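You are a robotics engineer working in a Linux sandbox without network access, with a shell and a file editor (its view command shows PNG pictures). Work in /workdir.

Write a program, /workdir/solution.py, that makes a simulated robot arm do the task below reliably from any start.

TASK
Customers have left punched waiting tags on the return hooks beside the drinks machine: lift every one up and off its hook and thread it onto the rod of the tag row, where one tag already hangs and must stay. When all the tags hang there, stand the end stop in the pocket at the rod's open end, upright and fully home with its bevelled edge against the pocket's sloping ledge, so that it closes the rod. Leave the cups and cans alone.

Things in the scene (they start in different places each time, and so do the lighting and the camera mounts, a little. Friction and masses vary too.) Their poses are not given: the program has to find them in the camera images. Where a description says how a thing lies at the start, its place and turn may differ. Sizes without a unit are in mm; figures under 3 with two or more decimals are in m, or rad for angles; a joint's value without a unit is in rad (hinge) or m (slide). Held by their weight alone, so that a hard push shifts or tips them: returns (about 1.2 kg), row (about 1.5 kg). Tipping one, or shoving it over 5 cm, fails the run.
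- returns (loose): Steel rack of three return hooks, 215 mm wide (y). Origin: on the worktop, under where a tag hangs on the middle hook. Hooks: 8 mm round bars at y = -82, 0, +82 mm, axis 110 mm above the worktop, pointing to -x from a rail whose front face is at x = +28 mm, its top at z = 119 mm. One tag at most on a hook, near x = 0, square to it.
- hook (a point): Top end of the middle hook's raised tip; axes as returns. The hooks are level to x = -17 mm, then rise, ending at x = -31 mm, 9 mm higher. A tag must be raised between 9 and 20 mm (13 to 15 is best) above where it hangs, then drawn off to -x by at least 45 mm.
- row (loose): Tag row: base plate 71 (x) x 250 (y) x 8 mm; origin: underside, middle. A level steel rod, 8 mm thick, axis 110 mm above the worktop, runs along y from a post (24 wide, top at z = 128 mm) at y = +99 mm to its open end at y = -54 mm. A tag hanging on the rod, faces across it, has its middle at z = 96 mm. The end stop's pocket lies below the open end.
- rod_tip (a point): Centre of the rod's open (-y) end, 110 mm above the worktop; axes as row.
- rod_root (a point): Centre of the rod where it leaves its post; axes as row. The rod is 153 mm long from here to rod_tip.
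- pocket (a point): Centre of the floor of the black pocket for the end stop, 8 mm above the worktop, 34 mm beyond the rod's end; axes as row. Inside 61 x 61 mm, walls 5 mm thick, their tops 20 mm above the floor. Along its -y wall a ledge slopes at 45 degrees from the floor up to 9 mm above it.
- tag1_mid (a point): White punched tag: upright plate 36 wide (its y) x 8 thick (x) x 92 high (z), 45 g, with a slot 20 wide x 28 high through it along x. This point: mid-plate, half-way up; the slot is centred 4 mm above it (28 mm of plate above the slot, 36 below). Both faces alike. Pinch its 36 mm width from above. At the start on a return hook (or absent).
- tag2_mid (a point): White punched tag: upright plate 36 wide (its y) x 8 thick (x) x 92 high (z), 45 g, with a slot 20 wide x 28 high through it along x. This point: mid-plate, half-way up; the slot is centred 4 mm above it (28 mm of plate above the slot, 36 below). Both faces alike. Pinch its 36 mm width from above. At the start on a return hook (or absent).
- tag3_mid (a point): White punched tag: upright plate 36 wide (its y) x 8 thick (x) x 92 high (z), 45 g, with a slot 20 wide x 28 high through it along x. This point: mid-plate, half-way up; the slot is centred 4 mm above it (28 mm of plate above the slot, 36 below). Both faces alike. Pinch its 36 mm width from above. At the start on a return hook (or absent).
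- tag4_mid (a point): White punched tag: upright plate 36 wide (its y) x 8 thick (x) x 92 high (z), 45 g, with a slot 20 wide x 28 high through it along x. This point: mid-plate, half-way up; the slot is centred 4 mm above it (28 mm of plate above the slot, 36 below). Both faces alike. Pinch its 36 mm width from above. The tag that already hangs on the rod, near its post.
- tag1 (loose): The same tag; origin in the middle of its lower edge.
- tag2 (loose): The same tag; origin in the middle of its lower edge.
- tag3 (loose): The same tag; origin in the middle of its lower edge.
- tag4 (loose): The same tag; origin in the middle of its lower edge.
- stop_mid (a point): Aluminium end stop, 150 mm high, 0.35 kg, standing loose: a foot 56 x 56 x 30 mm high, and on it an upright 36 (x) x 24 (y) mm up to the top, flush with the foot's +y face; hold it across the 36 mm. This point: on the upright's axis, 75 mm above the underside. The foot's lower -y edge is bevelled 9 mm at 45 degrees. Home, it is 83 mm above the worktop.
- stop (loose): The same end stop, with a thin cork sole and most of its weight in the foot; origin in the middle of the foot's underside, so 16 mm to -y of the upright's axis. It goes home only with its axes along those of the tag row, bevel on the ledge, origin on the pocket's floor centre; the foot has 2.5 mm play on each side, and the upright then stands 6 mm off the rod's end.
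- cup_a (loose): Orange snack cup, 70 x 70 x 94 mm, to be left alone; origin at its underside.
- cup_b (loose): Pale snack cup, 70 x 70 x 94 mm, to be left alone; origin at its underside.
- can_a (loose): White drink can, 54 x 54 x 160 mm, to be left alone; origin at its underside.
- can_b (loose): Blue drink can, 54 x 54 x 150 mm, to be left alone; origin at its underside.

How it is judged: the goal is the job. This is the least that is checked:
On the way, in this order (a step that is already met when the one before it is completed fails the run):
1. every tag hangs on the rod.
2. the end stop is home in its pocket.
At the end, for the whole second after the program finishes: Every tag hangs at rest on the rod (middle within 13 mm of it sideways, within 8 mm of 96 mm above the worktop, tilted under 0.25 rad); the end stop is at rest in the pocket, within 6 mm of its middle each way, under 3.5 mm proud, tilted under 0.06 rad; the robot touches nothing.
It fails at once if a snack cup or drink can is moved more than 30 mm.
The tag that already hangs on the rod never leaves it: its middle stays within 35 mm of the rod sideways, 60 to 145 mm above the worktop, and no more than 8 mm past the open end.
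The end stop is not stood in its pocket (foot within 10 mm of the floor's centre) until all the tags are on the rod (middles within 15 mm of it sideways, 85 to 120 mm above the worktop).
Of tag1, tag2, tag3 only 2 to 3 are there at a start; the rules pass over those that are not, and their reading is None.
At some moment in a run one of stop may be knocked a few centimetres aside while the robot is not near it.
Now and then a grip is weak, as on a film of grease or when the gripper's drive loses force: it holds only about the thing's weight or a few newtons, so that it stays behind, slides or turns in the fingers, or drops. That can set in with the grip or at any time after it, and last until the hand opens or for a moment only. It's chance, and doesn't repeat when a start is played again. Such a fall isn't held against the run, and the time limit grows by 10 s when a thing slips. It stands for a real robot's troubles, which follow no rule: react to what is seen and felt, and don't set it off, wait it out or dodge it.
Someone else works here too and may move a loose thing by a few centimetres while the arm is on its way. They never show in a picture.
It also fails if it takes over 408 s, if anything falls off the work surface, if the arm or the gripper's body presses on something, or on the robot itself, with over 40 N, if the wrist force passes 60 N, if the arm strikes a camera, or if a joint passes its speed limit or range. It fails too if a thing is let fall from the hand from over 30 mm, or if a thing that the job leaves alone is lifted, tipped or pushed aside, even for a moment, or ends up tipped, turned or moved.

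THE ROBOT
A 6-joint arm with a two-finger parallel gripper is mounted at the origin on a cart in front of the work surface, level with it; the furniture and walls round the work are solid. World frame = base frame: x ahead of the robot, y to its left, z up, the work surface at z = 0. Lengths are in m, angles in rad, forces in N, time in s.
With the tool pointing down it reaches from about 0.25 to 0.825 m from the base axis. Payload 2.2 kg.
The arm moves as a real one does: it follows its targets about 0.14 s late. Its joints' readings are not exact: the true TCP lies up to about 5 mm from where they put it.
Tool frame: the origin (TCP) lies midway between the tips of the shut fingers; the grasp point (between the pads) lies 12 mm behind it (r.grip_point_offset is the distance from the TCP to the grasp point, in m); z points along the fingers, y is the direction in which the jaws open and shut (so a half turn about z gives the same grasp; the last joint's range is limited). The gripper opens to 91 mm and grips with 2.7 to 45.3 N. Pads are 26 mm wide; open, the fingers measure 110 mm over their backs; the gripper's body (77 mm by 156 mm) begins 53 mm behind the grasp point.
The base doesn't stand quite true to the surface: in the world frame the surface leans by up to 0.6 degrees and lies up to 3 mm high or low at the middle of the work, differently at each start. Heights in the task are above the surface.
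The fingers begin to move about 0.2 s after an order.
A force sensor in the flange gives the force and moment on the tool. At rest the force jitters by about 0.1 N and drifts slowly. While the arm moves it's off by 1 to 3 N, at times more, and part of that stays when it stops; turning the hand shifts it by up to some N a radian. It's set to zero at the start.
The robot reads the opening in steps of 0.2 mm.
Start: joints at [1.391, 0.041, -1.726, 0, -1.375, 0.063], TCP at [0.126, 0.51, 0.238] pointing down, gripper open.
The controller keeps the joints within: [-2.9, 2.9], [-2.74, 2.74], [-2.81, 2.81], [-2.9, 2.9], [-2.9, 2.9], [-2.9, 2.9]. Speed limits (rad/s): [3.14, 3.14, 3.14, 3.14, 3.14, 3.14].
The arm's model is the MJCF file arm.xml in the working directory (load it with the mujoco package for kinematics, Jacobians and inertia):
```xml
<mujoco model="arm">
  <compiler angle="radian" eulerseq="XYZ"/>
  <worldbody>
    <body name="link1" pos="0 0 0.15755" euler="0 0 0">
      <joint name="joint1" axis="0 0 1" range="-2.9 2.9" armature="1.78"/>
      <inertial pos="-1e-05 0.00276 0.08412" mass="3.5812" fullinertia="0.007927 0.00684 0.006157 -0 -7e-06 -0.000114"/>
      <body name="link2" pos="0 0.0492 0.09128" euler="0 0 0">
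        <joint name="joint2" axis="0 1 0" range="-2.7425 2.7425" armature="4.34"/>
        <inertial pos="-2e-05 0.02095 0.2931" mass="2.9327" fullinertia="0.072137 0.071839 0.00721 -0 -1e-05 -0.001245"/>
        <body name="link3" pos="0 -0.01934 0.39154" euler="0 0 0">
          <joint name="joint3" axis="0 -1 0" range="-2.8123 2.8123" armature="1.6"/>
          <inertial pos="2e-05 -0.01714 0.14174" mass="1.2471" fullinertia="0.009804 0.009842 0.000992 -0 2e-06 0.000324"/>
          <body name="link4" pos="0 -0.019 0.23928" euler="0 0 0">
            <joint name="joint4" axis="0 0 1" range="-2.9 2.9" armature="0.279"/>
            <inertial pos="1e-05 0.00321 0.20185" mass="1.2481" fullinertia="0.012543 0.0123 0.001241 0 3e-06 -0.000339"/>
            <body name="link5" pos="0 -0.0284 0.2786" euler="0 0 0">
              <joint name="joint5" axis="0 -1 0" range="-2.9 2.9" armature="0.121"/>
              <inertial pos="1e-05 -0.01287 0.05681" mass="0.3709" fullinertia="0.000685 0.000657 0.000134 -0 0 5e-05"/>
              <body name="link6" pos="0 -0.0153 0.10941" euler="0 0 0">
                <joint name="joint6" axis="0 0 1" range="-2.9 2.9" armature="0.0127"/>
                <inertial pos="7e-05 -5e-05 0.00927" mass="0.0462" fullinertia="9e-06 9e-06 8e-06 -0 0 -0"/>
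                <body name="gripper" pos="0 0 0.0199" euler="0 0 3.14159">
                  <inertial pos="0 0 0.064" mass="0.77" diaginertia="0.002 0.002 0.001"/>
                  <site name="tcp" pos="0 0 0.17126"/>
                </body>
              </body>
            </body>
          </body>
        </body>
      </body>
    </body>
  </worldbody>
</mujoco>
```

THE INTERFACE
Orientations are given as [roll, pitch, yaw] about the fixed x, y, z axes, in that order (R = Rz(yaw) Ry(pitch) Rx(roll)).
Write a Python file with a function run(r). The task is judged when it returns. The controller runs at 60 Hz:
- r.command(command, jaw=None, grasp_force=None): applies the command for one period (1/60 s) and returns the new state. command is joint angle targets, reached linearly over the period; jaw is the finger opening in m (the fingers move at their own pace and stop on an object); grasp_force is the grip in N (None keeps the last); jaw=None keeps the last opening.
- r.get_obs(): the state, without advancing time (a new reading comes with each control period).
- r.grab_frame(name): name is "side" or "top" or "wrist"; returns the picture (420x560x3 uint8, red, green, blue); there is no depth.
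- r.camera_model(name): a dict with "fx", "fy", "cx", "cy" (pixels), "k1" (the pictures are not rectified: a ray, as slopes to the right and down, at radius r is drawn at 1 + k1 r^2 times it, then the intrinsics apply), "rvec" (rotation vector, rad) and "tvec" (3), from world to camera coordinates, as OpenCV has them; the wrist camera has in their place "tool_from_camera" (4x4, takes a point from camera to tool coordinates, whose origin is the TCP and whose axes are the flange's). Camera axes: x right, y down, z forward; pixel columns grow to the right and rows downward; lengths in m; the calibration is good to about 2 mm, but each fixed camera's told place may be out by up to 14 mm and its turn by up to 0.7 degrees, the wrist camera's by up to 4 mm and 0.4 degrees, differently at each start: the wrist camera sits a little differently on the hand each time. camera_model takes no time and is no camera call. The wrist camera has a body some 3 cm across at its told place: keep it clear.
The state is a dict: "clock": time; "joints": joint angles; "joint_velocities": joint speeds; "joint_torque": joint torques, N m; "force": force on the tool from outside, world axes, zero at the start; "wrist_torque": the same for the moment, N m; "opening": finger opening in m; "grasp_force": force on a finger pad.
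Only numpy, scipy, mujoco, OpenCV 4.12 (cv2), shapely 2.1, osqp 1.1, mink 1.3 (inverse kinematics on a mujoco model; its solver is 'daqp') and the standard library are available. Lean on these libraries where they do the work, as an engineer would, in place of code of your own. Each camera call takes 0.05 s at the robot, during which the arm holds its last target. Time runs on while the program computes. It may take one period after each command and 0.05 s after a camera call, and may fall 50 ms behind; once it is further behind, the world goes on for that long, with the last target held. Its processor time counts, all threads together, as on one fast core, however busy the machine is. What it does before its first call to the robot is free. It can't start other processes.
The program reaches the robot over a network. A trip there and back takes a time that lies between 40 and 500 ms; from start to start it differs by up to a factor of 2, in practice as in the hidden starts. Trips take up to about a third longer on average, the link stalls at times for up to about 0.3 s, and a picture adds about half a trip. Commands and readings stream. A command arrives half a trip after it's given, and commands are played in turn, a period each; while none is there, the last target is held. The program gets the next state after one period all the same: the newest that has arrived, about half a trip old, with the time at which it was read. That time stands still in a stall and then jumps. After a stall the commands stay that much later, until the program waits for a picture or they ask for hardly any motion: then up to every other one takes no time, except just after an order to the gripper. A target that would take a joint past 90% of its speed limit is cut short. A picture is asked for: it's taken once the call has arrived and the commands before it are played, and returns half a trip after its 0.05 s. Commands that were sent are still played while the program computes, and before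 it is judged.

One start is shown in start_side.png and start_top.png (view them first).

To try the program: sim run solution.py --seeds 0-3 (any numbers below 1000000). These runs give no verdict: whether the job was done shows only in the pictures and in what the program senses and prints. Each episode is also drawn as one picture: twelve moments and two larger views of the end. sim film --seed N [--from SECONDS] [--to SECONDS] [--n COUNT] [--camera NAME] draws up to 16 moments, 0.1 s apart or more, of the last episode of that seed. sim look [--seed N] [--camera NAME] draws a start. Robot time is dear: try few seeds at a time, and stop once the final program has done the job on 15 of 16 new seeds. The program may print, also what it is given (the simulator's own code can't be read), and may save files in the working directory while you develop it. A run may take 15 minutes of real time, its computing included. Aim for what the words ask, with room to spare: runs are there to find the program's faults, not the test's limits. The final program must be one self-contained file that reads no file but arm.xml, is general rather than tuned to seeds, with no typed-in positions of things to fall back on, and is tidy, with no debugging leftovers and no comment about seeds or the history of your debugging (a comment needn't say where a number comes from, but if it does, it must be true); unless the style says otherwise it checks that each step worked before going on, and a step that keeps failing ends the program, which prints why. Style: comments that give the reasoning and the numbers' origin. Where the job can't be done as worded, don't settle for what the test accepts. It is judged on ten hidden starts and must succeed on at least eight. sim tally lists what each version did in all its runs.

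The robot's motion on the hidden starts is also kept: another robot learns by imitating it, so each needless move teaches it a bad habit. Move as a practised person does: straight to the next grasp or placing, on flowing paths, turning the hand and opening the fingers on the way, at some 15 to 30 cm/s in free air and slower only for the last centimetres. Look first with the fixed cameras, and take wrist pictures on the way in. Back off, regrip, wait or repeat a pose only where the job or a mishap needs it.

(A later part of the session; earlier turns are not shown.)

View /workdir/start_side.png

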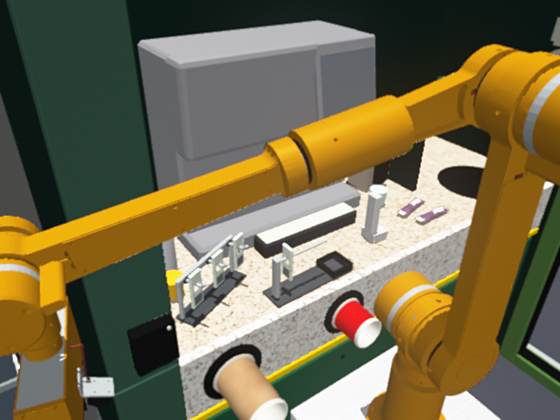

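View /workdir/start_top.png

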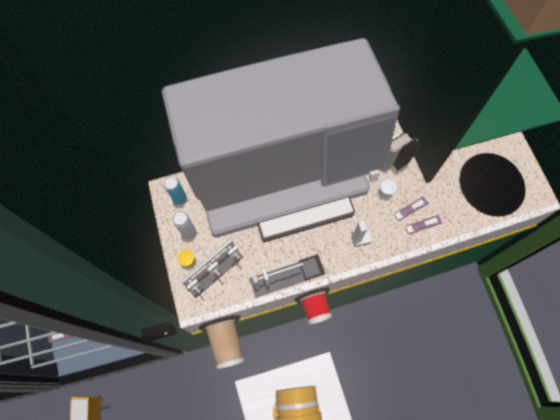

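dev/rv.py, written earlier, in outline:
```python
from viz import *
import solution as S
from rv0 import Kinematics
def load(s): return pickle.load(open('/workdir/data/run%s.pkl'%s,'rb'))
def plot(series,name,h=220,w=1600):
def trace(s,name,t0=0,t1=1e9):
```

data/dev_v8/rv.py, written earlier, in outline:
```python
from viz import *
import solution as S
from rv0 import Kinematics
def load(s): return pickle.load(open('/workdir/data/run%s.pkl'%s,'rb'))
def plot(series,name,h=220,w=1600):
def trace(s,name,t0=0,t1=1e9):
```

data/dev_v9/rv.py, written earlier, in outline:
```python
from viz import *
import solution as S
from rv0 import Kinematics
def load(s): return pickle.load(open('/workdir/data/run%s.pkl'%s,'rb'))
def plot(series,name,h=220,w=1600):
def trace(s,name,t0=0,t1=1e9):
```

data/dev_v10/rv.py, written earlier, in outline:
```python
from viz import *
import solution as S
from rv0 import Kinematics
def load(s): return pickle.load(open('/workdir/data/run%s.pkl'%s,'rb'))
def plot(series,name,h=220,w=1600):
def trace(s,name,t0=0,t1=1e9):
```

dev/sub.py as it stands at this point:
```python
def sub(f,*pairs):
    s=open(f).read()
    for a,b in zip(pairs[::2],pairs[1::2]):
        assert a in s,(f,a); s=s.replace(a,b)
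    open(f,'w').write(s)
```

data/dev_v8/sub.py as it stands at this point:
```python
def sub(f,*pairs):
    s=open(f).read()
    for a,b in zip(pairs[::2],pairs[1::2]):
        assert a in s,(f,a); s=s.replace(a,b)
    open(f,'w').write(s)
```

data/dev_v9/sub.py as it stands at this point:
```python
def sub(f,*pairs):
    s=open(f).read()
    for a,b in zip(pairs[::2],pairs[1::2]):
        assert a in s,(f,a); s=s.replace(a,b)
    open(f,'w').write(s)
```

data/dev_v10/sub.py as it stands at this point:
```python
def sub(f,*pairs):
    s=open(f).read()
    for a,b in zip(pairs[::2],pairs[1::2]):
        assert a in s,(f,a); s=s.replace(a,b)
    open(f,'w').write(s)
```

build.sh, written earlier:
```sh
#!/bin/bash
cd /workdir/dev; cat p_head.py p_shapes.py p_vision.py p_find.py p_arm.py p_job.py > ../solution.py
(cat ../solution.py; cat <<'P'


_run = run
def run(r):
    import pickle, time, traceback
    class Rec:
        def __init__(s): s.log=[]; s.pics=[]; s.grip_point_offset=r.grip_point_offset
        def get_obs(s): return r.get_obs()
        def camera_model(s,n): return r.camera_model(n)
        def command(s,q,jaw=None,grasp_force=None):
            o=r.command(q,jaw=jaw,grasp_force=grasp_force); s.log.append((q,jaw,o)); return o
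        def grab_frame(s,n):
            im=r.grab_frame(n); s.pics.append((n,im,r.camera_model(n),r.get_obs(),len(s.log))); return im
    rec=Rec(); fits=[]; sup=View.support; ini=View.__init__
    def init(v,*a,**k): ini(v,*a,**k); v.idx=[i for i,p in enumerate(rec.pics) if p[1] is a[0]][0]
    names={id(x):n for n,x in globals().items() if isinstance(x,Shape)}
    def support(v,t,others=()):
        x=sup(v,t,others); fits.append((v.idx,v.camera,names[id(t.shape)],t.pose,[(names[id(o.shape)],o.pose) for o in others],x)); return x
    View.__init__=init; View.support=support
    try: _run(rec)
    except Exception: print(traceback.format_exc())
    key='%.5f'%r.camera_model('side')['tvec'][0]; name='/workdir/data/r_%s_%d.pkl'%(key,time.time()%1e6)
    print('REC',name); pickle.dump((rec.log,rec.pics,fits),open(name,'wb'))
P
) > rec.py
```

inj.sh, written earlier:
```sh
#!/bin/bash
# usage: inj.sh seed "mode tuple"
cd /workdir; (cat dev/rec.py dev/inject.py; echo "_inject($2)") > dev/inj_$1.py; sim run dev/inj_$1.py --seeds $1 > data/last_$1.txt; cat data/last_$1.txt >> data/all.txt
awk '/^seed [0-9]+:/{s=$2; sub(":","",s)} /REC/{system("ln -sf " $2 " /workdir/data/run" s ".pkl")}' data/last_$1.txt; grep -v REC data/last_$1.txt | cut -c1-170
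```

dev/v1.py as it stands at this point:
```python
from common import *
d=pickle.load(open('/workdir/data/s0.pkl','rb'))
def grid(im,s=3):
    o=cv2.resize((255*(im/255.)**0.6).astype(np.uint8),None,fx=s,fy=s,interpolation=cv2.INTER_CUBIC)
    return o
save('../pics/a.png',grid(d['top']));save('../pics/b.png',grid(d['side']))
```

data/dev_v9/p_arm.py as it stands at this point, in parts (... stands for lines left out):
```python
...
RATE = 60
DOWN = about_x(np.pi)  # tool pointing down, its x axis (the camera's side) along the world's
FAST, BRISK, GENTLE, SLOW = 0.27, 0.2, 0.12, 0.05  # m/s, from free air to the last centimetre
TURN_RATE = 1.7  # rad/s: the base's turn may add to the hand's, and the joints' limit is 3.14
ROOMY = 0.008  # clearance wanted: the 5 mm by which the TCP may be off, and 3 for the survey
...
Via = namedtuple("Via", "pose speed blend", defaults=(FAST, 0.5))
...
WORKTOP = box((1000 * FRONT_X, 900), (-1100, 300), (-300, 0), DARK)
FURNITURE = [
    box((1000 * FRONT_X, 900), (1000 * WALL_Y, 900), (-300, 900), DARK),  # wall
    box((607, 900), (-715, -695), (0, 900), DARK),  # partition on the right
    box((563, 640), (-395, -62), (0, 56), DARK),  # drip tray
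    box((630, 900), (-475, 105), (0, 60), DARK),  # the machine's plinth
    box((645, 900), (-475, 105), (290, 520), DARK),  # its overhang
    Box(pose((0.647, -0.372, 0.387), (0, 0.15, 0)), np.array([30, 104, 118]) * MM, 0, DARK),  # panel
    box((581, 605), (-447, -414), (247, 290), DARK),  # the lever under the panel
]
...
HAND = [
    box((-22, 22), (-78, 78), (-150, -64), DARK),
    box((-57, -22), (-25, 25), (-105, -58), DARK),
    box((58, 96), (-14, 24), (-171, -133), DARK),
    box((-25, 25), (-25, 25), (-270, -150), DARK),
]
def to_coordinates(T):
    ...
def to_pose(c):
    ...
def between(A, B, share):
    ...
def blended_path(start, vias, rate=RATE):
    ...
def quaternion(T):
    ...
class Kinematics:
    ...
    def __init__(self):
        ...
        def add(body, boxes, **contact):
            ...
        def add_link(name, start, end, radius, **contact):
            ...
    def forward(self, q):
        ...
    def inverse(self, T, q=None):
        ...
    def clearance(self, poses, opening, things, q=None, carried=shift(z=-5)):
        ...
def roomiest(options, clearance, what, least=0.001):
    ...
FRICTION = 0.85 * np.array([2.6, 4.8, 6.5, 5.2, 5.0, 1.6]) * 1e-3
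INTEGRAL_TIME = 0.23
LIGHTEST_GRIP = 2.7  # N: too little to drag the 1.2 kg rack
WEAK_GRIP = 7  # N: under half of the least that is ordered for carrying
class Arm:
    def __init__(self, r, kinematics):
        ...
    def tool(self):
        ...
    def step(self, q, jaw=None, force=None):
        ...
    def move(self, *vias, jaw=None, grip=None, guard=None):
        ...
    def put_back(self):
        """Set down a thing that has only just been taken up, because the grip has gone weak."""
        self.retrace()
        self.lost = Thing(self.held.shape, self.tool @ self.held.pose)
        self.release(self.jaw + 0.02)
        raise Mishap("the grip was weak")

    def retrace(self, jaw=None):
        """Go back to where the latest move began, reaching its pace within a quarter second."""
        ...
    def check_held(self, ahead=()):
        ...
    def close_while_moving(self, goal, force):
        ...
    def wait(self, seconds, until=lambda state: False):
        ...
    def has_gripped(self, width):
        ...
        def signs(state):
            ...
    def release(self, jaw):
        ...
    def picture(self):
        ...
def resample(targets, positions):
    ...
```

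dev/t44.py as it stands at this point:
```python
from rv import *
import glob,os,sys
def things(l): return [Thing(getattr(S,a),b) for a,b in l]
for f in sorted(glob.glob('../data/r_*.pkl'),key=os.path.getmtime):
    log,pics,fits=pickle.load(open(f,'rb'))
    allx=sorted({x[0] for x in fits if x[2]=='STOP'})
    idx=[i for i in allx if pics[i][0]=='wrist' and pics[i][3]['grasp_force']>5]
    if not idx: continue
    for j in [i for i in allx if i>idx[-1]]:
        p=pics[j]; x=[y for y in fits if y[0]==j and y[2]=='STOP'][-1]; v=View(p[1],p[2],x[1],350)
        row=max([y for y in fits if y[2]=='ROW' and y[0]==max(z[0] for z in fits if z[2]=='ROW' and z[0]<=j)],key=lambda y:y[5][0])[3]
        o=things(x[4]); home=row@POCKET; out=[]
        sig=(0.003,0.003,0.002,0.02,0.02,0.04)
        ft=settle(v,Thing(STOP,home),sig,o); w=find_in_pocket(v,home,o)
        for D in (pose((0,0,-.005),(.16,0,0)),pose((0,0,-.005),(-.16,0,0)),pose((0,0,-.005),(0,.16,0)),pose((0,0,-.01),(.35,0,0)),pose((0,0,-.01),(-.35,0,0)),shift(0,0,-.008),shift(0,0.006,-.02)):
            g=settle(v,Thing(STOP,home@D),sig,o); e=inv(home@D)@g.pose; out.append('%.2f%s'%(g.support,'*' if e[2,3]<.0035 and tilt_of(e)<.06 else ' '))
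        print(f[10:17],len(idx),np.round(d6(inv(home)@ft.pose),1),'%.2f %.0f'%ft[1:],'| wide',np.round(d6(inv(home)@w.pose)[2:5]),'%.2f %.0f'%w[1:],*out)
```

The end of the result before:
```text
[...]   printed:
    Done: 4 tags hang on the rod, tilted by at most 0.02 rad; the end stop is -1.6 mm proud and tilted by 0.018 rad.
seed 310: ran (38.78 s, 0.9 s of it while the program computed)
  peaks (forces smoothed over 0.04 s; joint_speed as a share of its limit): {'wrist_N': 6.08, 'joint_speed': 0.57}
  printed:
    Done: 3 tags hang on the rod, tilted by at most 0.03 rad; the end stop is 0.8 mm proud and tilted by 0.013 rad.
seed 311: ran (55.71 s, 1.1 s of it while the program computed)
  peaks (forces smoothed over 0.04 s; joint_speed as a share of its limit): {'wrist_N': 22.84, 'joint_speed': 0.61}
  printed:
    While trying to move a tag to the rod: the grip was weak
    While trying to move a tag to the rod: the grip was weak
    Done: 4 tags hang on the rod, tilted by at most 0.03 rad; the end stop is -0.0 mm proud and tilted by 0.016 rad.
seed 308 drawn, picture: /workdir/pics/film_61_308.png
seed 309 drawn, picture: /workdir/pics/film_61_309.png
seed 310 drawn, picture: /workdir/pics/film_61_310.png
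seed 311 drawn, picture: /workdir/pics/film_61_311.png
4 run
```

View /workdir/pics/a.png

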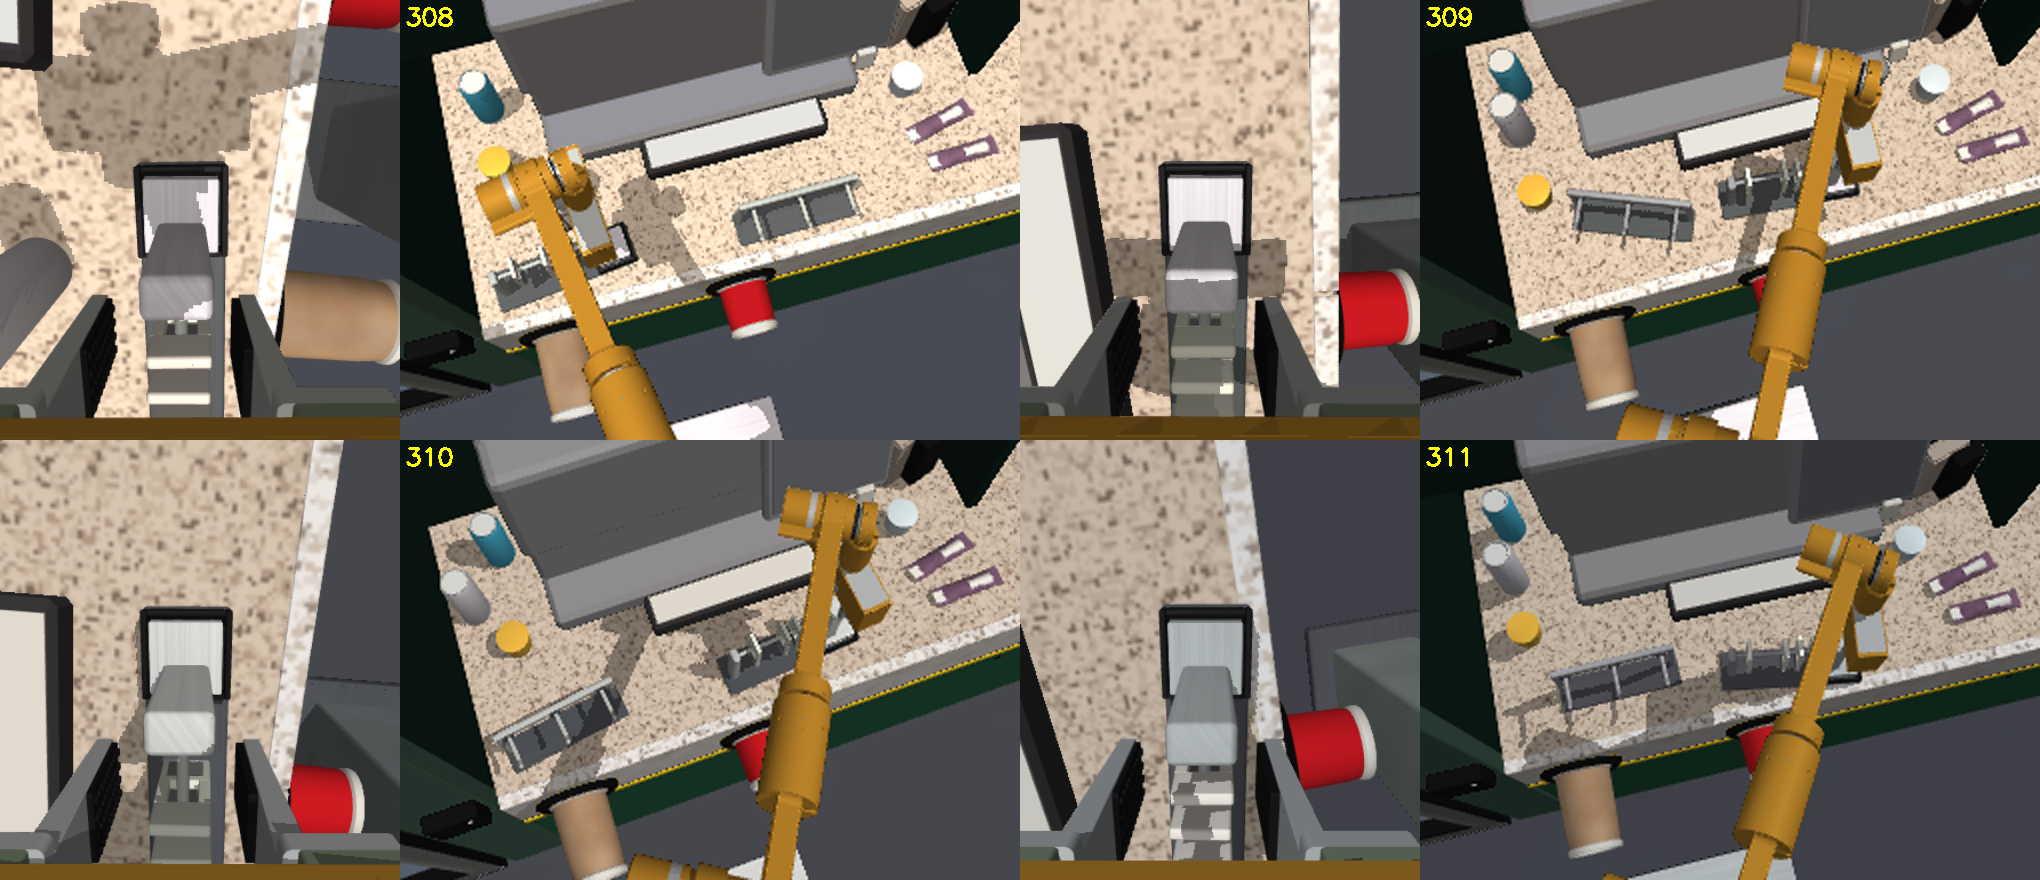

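```bash
cd /workdir && sim film --seed 311 --from 4 --to 34 --n 16 --camera wrist; sim look --seed 308 --camera top; sim film --seed 308 --from 1 --to 49.9 --n 12 --camera top
```

```text
picture: /workdir/pics/part_6_311.png
picture: /workdir/pics/look_53.png
picture: /workdir/pics/part_7_308.png
```

View /workdir/pics/part_6_311.png

View /workdir/pics/part_7_308.png

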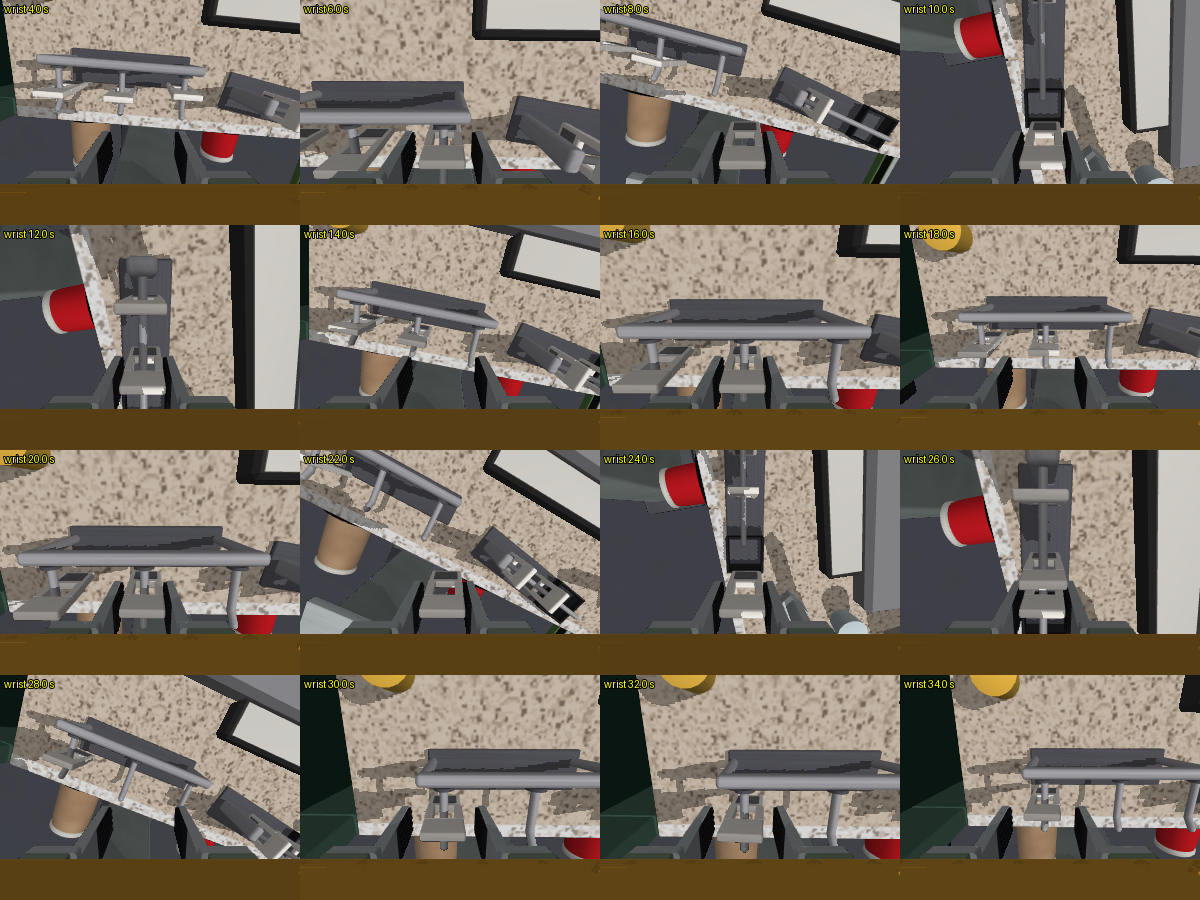

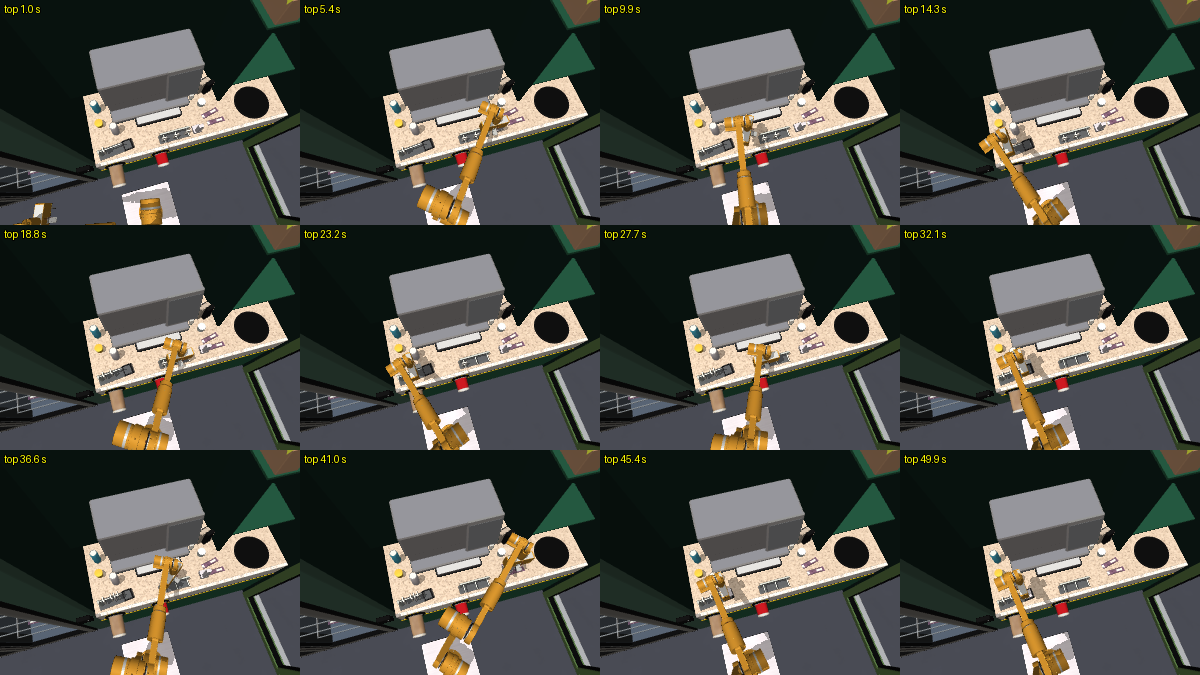

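```bash
cd /workdir && cat dev/t12.py; cat dev/t31.py; ls data | head -80; cat dev/common.py
```

View /workdir/pics/look_53.png

```text
from rv0 import *
import sys
# whole motion plan with perfect sensing over the surveyed layouts
R=np.load('../data/layouts.npy'); K=Kinematics()
class FR:
    def __init__(s): s.q=np.array([1.391,0.041,-1.726,0,-1.375,0.063]); s.t=0; s.o=.09; s.Q=[]
    def get_obs(s): return dict(clock=s.t,joints=s.q,force=np.zeros(3),opening=s.o,grasp_force=15.)
    def command(s,q,jaw=None,grasp_force=None):
        s.q=q; s.t+=1/60
        if jaw is not None: s.o=jaw or s.w
        s.Q.append((q,s.o)); return s.get_obs()
class J(Job):
    def __init__(j,row):
        j.kinematics=K; j.r=FR(); j.arm=Arm(j.r,K); P=lambda a:pose((a[0]/1000,a[1]/1000,0.003),(0,0,a[2]/1000))
        j.rack,j.row,j.stop=P(row[1:4]),P(row[5:8]),P(row[9:12]); j.waiting={h:hanging(inv(j.rack)@j.hook_frame(h)) for h in HOOKS}; j.hung=[hanging(inv(j.row)@j.rod_frame(.072))]
        j.way_out=[Via(pose((FRONT_X - 0.11, WALL_Y - 0.11, TRAVEL_Z + 0.03), (0, 0, 0.4)) @ DOWN, FAST, 1.2)]; j.out=[]; j.top_error=np.eye(4); j.doubtful=None
    def log(j,*a):
        if a[0]=='bowed': j.out.append('bow')
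        if a[0]=='grasp':
            c=to_coordinates(j.g.approach[-1].pose) if 0 else None
        if a[0]=='  rod in tag' and a[-1]: j.out.append('slant%.2f'%a[-1])
    def take_hold(j,g,*a,**k):
        c=to_coordinates(g.hover)
        if abs(c[4:]).max()>.01: j.out.append('%s lean %.2f'%('tag' if a[0] is TAG else 'stop',np.hypot(*c[4:])))
        j.r.w=g.width
        if g.width<.03: j.out.append('NARROW')
        Job.take_hold(j,g,*a,**k)
    def look(j,near=()):
        j.arm.wait(.25); return None,[Thing(j.arm.held.shape,j.arm.tool@j.arm.held.pose)] if j.arm.held else []
    def see_rack(j,*a): pass
    def see_row(j,*a,**k): pass
    def see_hung(j,*a): return [1]*len(j.hung)
def main():
  S.find_standing=lambda v,t,*a,**k:Fit(t.pose,1,1); S.settle=lambda v,t,*a,**k:Fit(t.pose,1,1); S.print=lambda *a:None; S.find_stop=lambda v,g,o,s:Fit(g,1,20); S.find_in_pocket=lambda v,h,o:Fit(h,1,30); S.find_in_pocket=lambda v,h,o:Fit(h,1,30)
  for row in R:
    j=J(row); t=time.time()
    try: j.run()
    except Failure as e: j.out.append('FAIL %s'%e)
    t=time.time()-t; g=min(K.clearance([K.forward(q)],o,(),q) for q,o in j.r.Q[::4])
    print(int(row[0]),'cpu %.1f t %.0f gap %.0f'%(t,j.r.t,g*1000),' | '.join(j.out))
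if __name__=='__main__': main()
from rv import *
D=pickle.load(open('../data/tops.pkl','rb')); M=[]; O=np.load('../data/layouts.npy'); sv=S.survey; F=[]
def survey(*a): F.append(sv(*a)); return F[-1]
S.survey=survey
for k,(n,im,m) in enumerate(D):
    t=time.time(); top=fixed_view(im,m); F.clear(); res=S.find_things(top,top); t=time.time()-t; row=[t]
    for b,fs in zip((res[1],res[0],res[2]),F): row+=[b.support,1-max([0]+[f.evidence for f in fs if distance(f.pose,b.pose)>.015])/b.evidence]
    if k<48: row+=[np.abs(d6(res[0].pose)[[0,1,5]]-O[k,1:4]).max(),np.abs(d6(res[1].pose)[[0,1,5]]-O[k,5:8]).max(),np.abs(d6(res[2].pose)[[0,1,5]]-O[k,9:12]).max()]
    else: row+=[0,0,0]
    M.append(row)
    if min(row[2],row[4],row[6])<.3 or row[7]>25 or row[9]>60: print(n,np.round(row,2).tolist())
print(np.min(M,0),np.mean(M,0),np.max(M,0),sep='\n')
all.txt
dev_v10
dev_v8
dev_v9
final.txt
fit1.pkl
last.txt
last_113.txt
last_114.txt
last_123.txt
last_124.txt
last_125.txt
last_126.txt
last_128.txt
last_147.txt
layouts.npy
o1
o2
o3
p1.pkl
p2_0.21869.pkl
p2_0.22294.pkl
p3.pkl
r_0.21096_219626.pkl
r_0.21319_222789.pkl
r_0.21319_222916.pkl
r_0.21658_221272.pkl
r_0.21676_219922.pkl
r_0.21676_220967.pkl
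r_0.21869_218860.pkl
r_0.21869_219626.pkl
r_0.21869_219940.pkl
r_0.21964_222683.pkl
r_0.22122_222325.pkl
r_0.22122_222762.pkl
r_0.22294_219627.pkl
r_0.22301_223285.pkl
r_0.22391_219590.pkl
r_0.22391_219928.pkl
r_0.22391_220965.pkl
r_0.22573_221268.pkl
r_0.22802_221871.pkl
r_0.22802_222333.pkl
r_0.22936_220959.pkl
r_0.22936_221267.pkl
r_0.23109_220969.pkl
r_0.23278_223295.pkl
r_0.23704_221650.pkl
r_0.23733_221578.pkl
r_0.23868_223296.pkl
r_0.24032_221873.pkl
r_0.24421_221264.pkl
r_0.24609_221680.pkl
r_0.24609_221919.pkl
r_0.24609_222416.pkl
r_0.24842_223296.pkl
run0.pkl
run1.pkl
run102.pkl
run110.pkl
run111.pkl
run113.pkl
run114.pkl
run120.pkl
run121.pkl
run123.pkl
run124.pkl
run125.pkl
run126.pkl
run128.pkl
run139.pkl
run146.pkl
run147.pkl
run200.pkl
run201.pkl
run202.pkl
run203.pkl
run3.pkl
s0.pkl
s1.pkl
import numpy as np, cv2, pickle, glob
def proj(m,P):
    R=cv2.Rodrigues(np.array(m['rvec']))[0]; c=P@R.T+m['tvec']
    x=c[...,0]/c[...,2]; y=c[...,1]/c[...,2]; s=1+m['k1']*(x*x+y*y)
    return np.stack([m['fx']*x*s+m['cx'],m['fy']*y*s+m['cy']],-1)
def bev(img,m,z=0,res=0.0015,xr=(0.2,0.85),yr=(-0.55,0.55)):
    xs=np.arange(xr[1],xr[0],-res); ys=np.arange(yr[1],yr[0],-res)
    X,Y=np.meshgrid(xs,ys,indexing='ij'); uv=proj(m,np.stack([X,Y,0*X+z],-1)).astype(np.float32)
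    o=cv2.remap(img,uv[...,0],uv[...,1],cv2.INTER_CUBIC)
    for x in np.arange(0.2,0.9,0.1):
        i=int((xr[1]-x)/res); cv2.line(o,(0,i),(12,i),(255,0,0)); cv2.putText(o,'%.1f'%x,(14,i+4),0,0.4,(255,0,0))
    for y in np.arange(-0.5,0.6,0.1):
        j=int((yr[1]-y)/res); cv2.line(o,(j,0),(j,12),(255,0,0)); cv2.putText(o,'%.1f'%y,(j-10,24),0,0.4,(255,0,0))
    return o
def save(n,im): cv2.imwrite(n,im[...,::-1])
def ray(m,uv):
    R=cv2.Rodrigues(np.array(m['rvec']))[0]; d=np.array([(uv[0]-m['cx'])/m['fx'],(uv[1]-m['cy'])/m['fy']]); x=d.copy()
    for _ in range(10): x=d/(1+m['k1']*(x@x))
    v=R.T@np.r_[x,1]; return -R.T@m['tvec'],v/np.linalg.norm(v)
def tri(rs):
    A=sum(np.eye(3)-np.outer(v,v) for o,v in rs); b=sum((np.eye(3)-np.outer(v,v))@o for o,v in rs); p=np.linalg.solve(A,b)
    return p,[np.linalg.norm(np.cross(p-o,v)) for o,v in rs]
```

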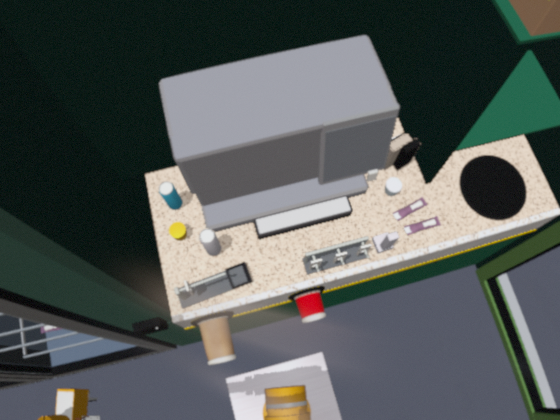

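```bash
cd /workdir/dev && cat > t45.py <<'E'
from rv import *
from common import bev,proj
D=pickle.load(open('../data/tops.pkl','rb')); ims=[]
for n,im,m in D:
    xs=np.arange(.82,.35,-.0025); ys=np.arange(.32,-.1,-.0025); X,Y=np.meshgrid(xs,ys,indexing='ij'); uv=proj(m,np.stack([X,Y,0*X+.16],-1)).astype(np.float32)
    o=cv2.remap(im,uv[...,0],uv[...,1],cv2.INTER_CUBIC)
    for x in (.5,.6): i=int((.82-x)/.0025); o[i,::4]=(255,0,0)
    o[::4,int(.22/.0025)]=(255,0,0); cv2.putText(o,str(n)[:6],(2,12),0,.4,(0,255,0)); ims.append(o)
while len(ims)%12: ims.append(ims[0]*0)
save('../pics/a.png',np.vstack([np.hstack(ims[i:i+12]) for i in range(0,len(ims),12)]))
E
python t45.py
```

View /workdir/pics/a.png

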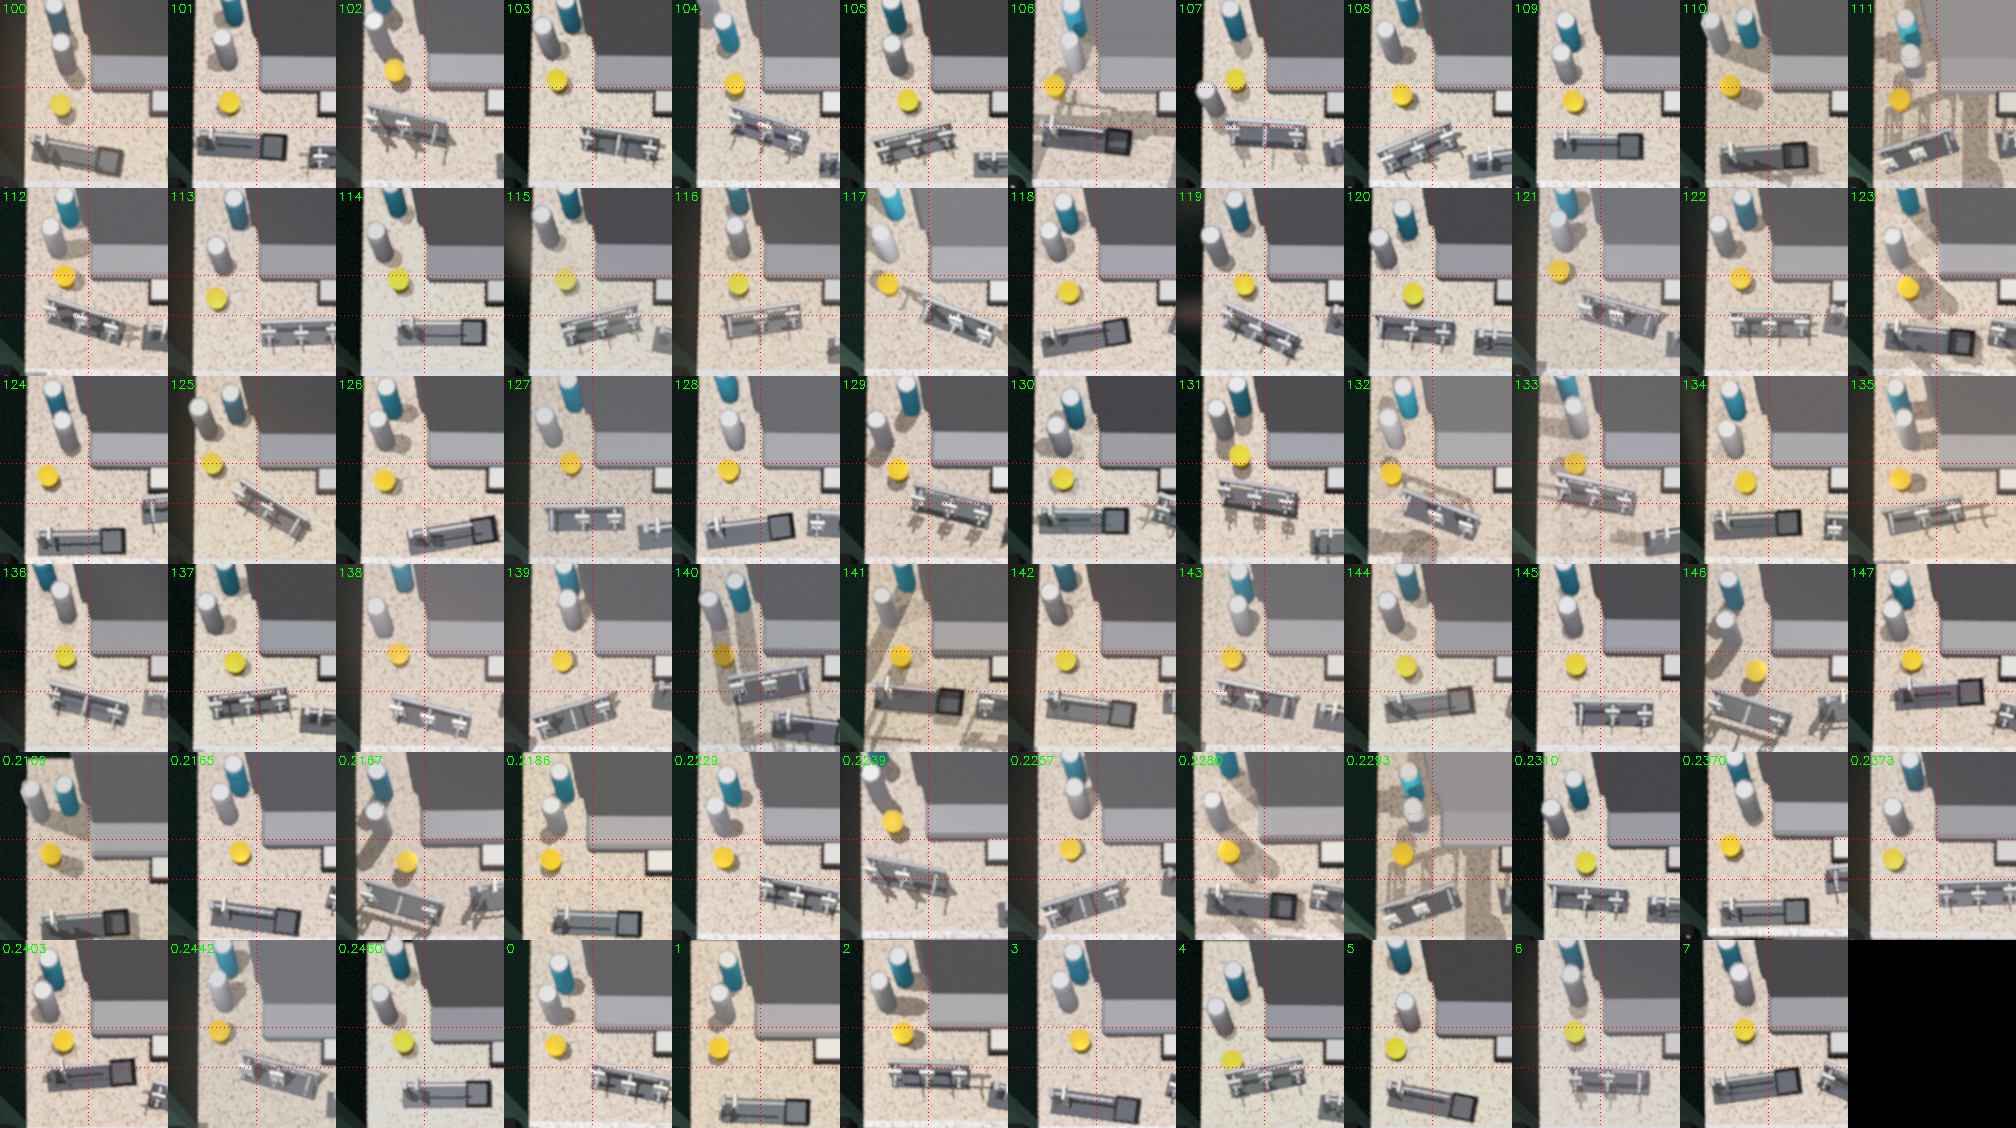

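```bash
cd /workdir/dev && cat inject.py inj.sh; cat > e1.py <<'E'
from sub import sub
sub('p_arm.py',
'''        """Set down a thing that has only just been taken up, because the grip has gone weak."""
        self.retrace()
''','''        """Set down a thing that has only just been taken up, because the grip has gone weak.

        It may have slid down, and the grip may return, so it is held lightly enough to slide back.
        """
        self.step(self.target, 0.0, LIGHTEST_GRIP)
        self.wait(0.15)  # the fingers' delay, less the slow start of the move
        self.retrace()
''')
E
python e1.py; cd ..; dev/build.sh; cd dev; for z in 0.0015 0.001; do sed "s/sig=(0.003,0.003,0.002,/sig=(0.003,0.003,$z,/" t44.py > t44b.py; python t44b.py | grep -v " 1 \[" | awk '{print}' | sed 's/| wide.*\] [0-9.]* [0-9-]* /| /' ; echo; done
```

```text

# development only: mishaps made on purpose
def _inject(mode):
    thread=Job.thread; done=[]
    def th(j):
        if done: return thread(j)
        done.append(1); arm=j.arm; grip=inv(arm.held.pose)
        if mode[0]=='lay':   # topple it on the worktop; mode[1] = yaw of its top end
            best=None; things=[*j.rack_things(),*j.row_things(),Thing(STOP,j.stop)]
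            for x in np.arange(.42,.53,.02):
                for y in np.arange(-.35,.2,.02):
                    P=apply(pose((x,y,0),(0,0,mode[1])),grid([-.046,0,.046],[0],[0]))
                    g=min(np.max(np.abs(apply(inv(T),P))[:,:2]-h,1).min() for T,h in ((j.row,(.036,.125)),(j.rack@shift(x=.01),(.045,.108)),(j.stop,(.04,.04))))
                    g=min(g,.555-P[:,0].max(),P[:,0].min()-.365)
                    if best is None or g>best[0]: best=(g,x,y)
            yaw=(mode[1]+np.pi/2)%np.pi-np.pi/2; s=np.sign(np.cos(yaw-mode[1]))
            T=pose((best[1],best[2],j.rack[2,3]+.003),(0,0,yaw))@shift(-.04*s)@about_y(.25*s)@shift(z=.064); print('LAY',best)
            j.travel(shift(z=.16)@T@grip); arm.move(Via(shift(z=.03)@T@grip),Via(T@grip,SLOW)); arm.release(.06); arm.wait(.7); arm.lost=Thing(TAG,shift(z=.16)@T); j.way_out=[]; raise Mishap('laid')
        if mode[0]=='drop':
            over=j.plan_threading(0)[0]; j.travel(between(j.way_out[-1].pose,over,mode[1])); arm.step(arm.target,.045); arm.wait(.4); arm.step(arm.target,0.); arm.wait(1); return thread(j)
        if mode[0]=='askew':
            j.travel(j.plan_threading(0)[0]); j.see_row(*j.look()); arm.move(*j.plan_threading(.018)[1],Via(j.rod_frame(.018)@about_x(-.38)@shift(0,.005,.005)@grip,SLOW)); arm.wait(.3); j.hung.append(hanging(inv(j.row)@j.rod_frame(.018))); arm.release(.08); j.way_out=j.rising(); return
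        if mode[0]=='stop': return thread(j)
        if mode[0]=='rod':
            j.travel(j.plan_threading(0)[0]); j.see_row(*j.look()); arm.move(*j.plan_threading(mode[1])[1],Via(shift(.003)@j.rod_frame(mode[1])@shift(z=.012)@grip,SLOW)); arm.step(arm.target,.045); arm.wait(.5); arm.lost=Thing(TAG,arm.tool@arm.held.pose); arm.held=None; raise Mishap('fell on rod')
    Job.thread=th
    seat=Job.seat_stop; d2=[]
    def se(j):
        arm=j.arm
        if not d2 and mode[0] in('stop','askew'):
            d2.append(1); home=j.row@POCKET@inv(arm.held.pose)
            j.travel(between(j.way_out[-1].pose,shift(z=.1)@home,mode[1]))
            if len(mode)>2: j.see_row(*j.look()); arm.move(Via(j.row@POCKET@shift(*mode[2])@inv(arm.held.pose),GENTLE))
            arm.step(arm.target,.045); arm.wait(.8); arm.lost=Thing(STOP,arm.tool@arm.held.pose); arm.held=None; raise Mishap('stop let go')
        seat(j)
    Job.seat_stop=se
#!/bin/bash
# usage: inj.sh seed "mode tuple"
cd /workdir; (cat dev/rec.py dev/inject.py; echo "_inject($2)") > dev/inj_$1.py; sim run dev/inj_$1.py --seeds $1 > data/last_$1.txt; cat data/last_$1.txt >> data/all.txt
awk '/^seed [0-9]+:/{s=$2; sub(":","",s)} /REC/{system("ln -sf " $2 " /workdir/data/run" s ".pkl")}' data/last_$1.txt; grep -v REC data/last_$1.txt | cut -c1-170
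0.22391 3 [-0.2  0.2  0.2 -9.6  1.  -8.2] 0.94 23 | 0.64* 0.62* 0.58* 0.45* 0.50* 0.86  0.53*
0.21676 3 [-0.2 -0.9  1.  -8.   2.6  2.6] 0.95 20 | 0.52* 0.63* 0.61* 0.37* 0.51* 0.87  0.35*
0.23109 3 [ 0.4  0.5  0.2  1.  -0.4  0.6] 0.92 15 | 0.48* 0.61* 0.35* 0.29* 0.35* 0.82* 0.51*
0.24421 3 [ 0.3 -0.9  0.1 -1.7  2.2 -0.1] 0.95 23 | 0.65* 0.61* 0.57* 0.51* 0.51* 0.88  0.52*
0.22936 3 [-0.6  0.6 -1.5  6.1 11.3 22. ] 0.81 18 | 0.30* 0.22* 0.71* 0.20* 0.10* 0.80  0.59*
0.22573 3 [-0.4  0.9 -0.4 -3.8  4.5 -5. ] 0.92 23 | 0.63* 0.60* 0.64* 0.56* 0.45* 0.87  0.39*
0.21658 3 [-0.1  1.5 -0.3 -3.7  3.8 -1.1] 0.90 21 | 0.69* 0.60* 0.54* 0.49* 0.47* 0.86  0.45*
0.23704 3 [  0.    0.8   0.1 -14.3   1.1  -7.5] 0.87 21 | 0.63* 0.66* 0.58* 0.53* 0.42* 0.78  0.27*
0.24609 3 [ 0.3 -0.1 -0.6 -0.9  4.3 -0.8] 0.91 19 | 0.39* 0.44* 0.71* 0.25* 0.51* 0.78* 0.45*
0.22301 3 [ 0.7 -1.   0.5  4.7  1.5  4.6] 0.73 13 | 0.53* 0.41* 0.36* 0.33* 0.31* 0.73* 0.40*
0.22301 3 [ 0.8 -0.8  0.7  1.5 -5.1 -4.1] 0.75 11 | 0.57* 0.59* 0.36* 0.43* 0.39* 0.69* 0.50*
0.23278 3 [ 0.2  0.9  0.8 -0.3 -0.7 -5.2] 0.90 15 | 0.42* 0.52* 0.36* 0.27* 0.41* 0.78  0.48*
0.24842 3 [ 0.2  0.7  0.2  1.3 -0.2  0.9] 0.93 16 | 0.48* 0.59* 0.43* 0.31* 0.39* 0.81  0.43*
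0.23868 3 [  0.   -0.8   0.9 -22.7   4.    1.4] 0.87 15 | 0.64* 0.64* 0.61* 0.34* 0.50* 0.77  0.38*

0.22391 3 [-0.2  0.2  0.2 -9.5  1.1 -8.2] 0.94 24 | 0.64* 0.59* 0.57* 0.45* 0.50* 0.80* 0.53*
0.21676 3 [-0.2 -0.9  0.3 -9.6  1.6  3.1] 0.95 20 | 0.56* 0.61* 0.61* 0.35* 0.48* 0.81* 0.43*
0.23109 3 [ 0.4  0.5  0.1  1.1 -0.3  0.6] 0.91 15 | 0.45* 0.59* 0.34* 0.26* 0.34* 0.77* 0.52*
0.24421 3 [ 0.3 -0.9  0.1 -1.9  2.2 -0.1] 0.95 23 | 0.63* 0.60* 0.57* 0.47* 0.47* 0.82* 0.53*
0.22936 3 [-0.8  0.6 -1.1  6.3 10.  21.6] 0.81 18 | 0.26* 0.22* 0.70* 0.21* 0.10* 0.78* 0.59*
0.22573 3 [-0.4  0.9 -0.3 -3.5  4.5 -4.6] 0.92 24 | 0.61* 0.58* 0.64* 0.55* 0.45* 0.81* 0.40*
0.21658 3 [-0.1  1.5 -0.2 -3.5  3.8 -1.1] 0.90 21 | 0.67* 0.57* 0.54* 0.48* 0.49* 0.77* 0.43*
0.23704 3 [  0.    0.8   0.1 -14.8   1.1  -7.4] 0.87 21 | 0.60* 0.62* 0.57* 0.52* 0.42* 0.70* 0.40*
0.24609 3 [ 0.4 -0.1 -0.3 -0.7  4.5 -1.5] 0.91 19 | 0.40* 0.43* 0.71* 0.26* 0.51* 0.77* 0.45*
0.22301 3 [ 0.7 -1.   0.3  4.7  1.4  5.6] 0.72 13 | 0.52* 0.40* 0.35* 0.32* 0.31* 0.73* 0.39*
0.22301 3 [ 0.8 -1.   0.3  1.  -5.6 -4. ] 0.77 11 | 0.55* 0.59* 0.30* 0.41* 0.39* 0.69* 0.40*
0.23278 3 [ 0.2  0.7  0.4 -0.1 -0.8 -4.6] 0.89 15 | 0.41* 0.52* 0.37* 0.27* 0.40* 0.70* 0.48*
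0.24842 3 [ 0.2  0.7  0.1  1.3 -0.1  1. ] 0.93 16 | 0.46* 0.56* 0.44* 0.29* 0.38* 0.75* 0.43*
0.23868 3 [ -0.   -0.9   0.6 -23.4   4.5   1.7] 0.87 15 | 0.63* 0.63* 0.61* 0.34* 0.50* 0.71* 0.37*
```

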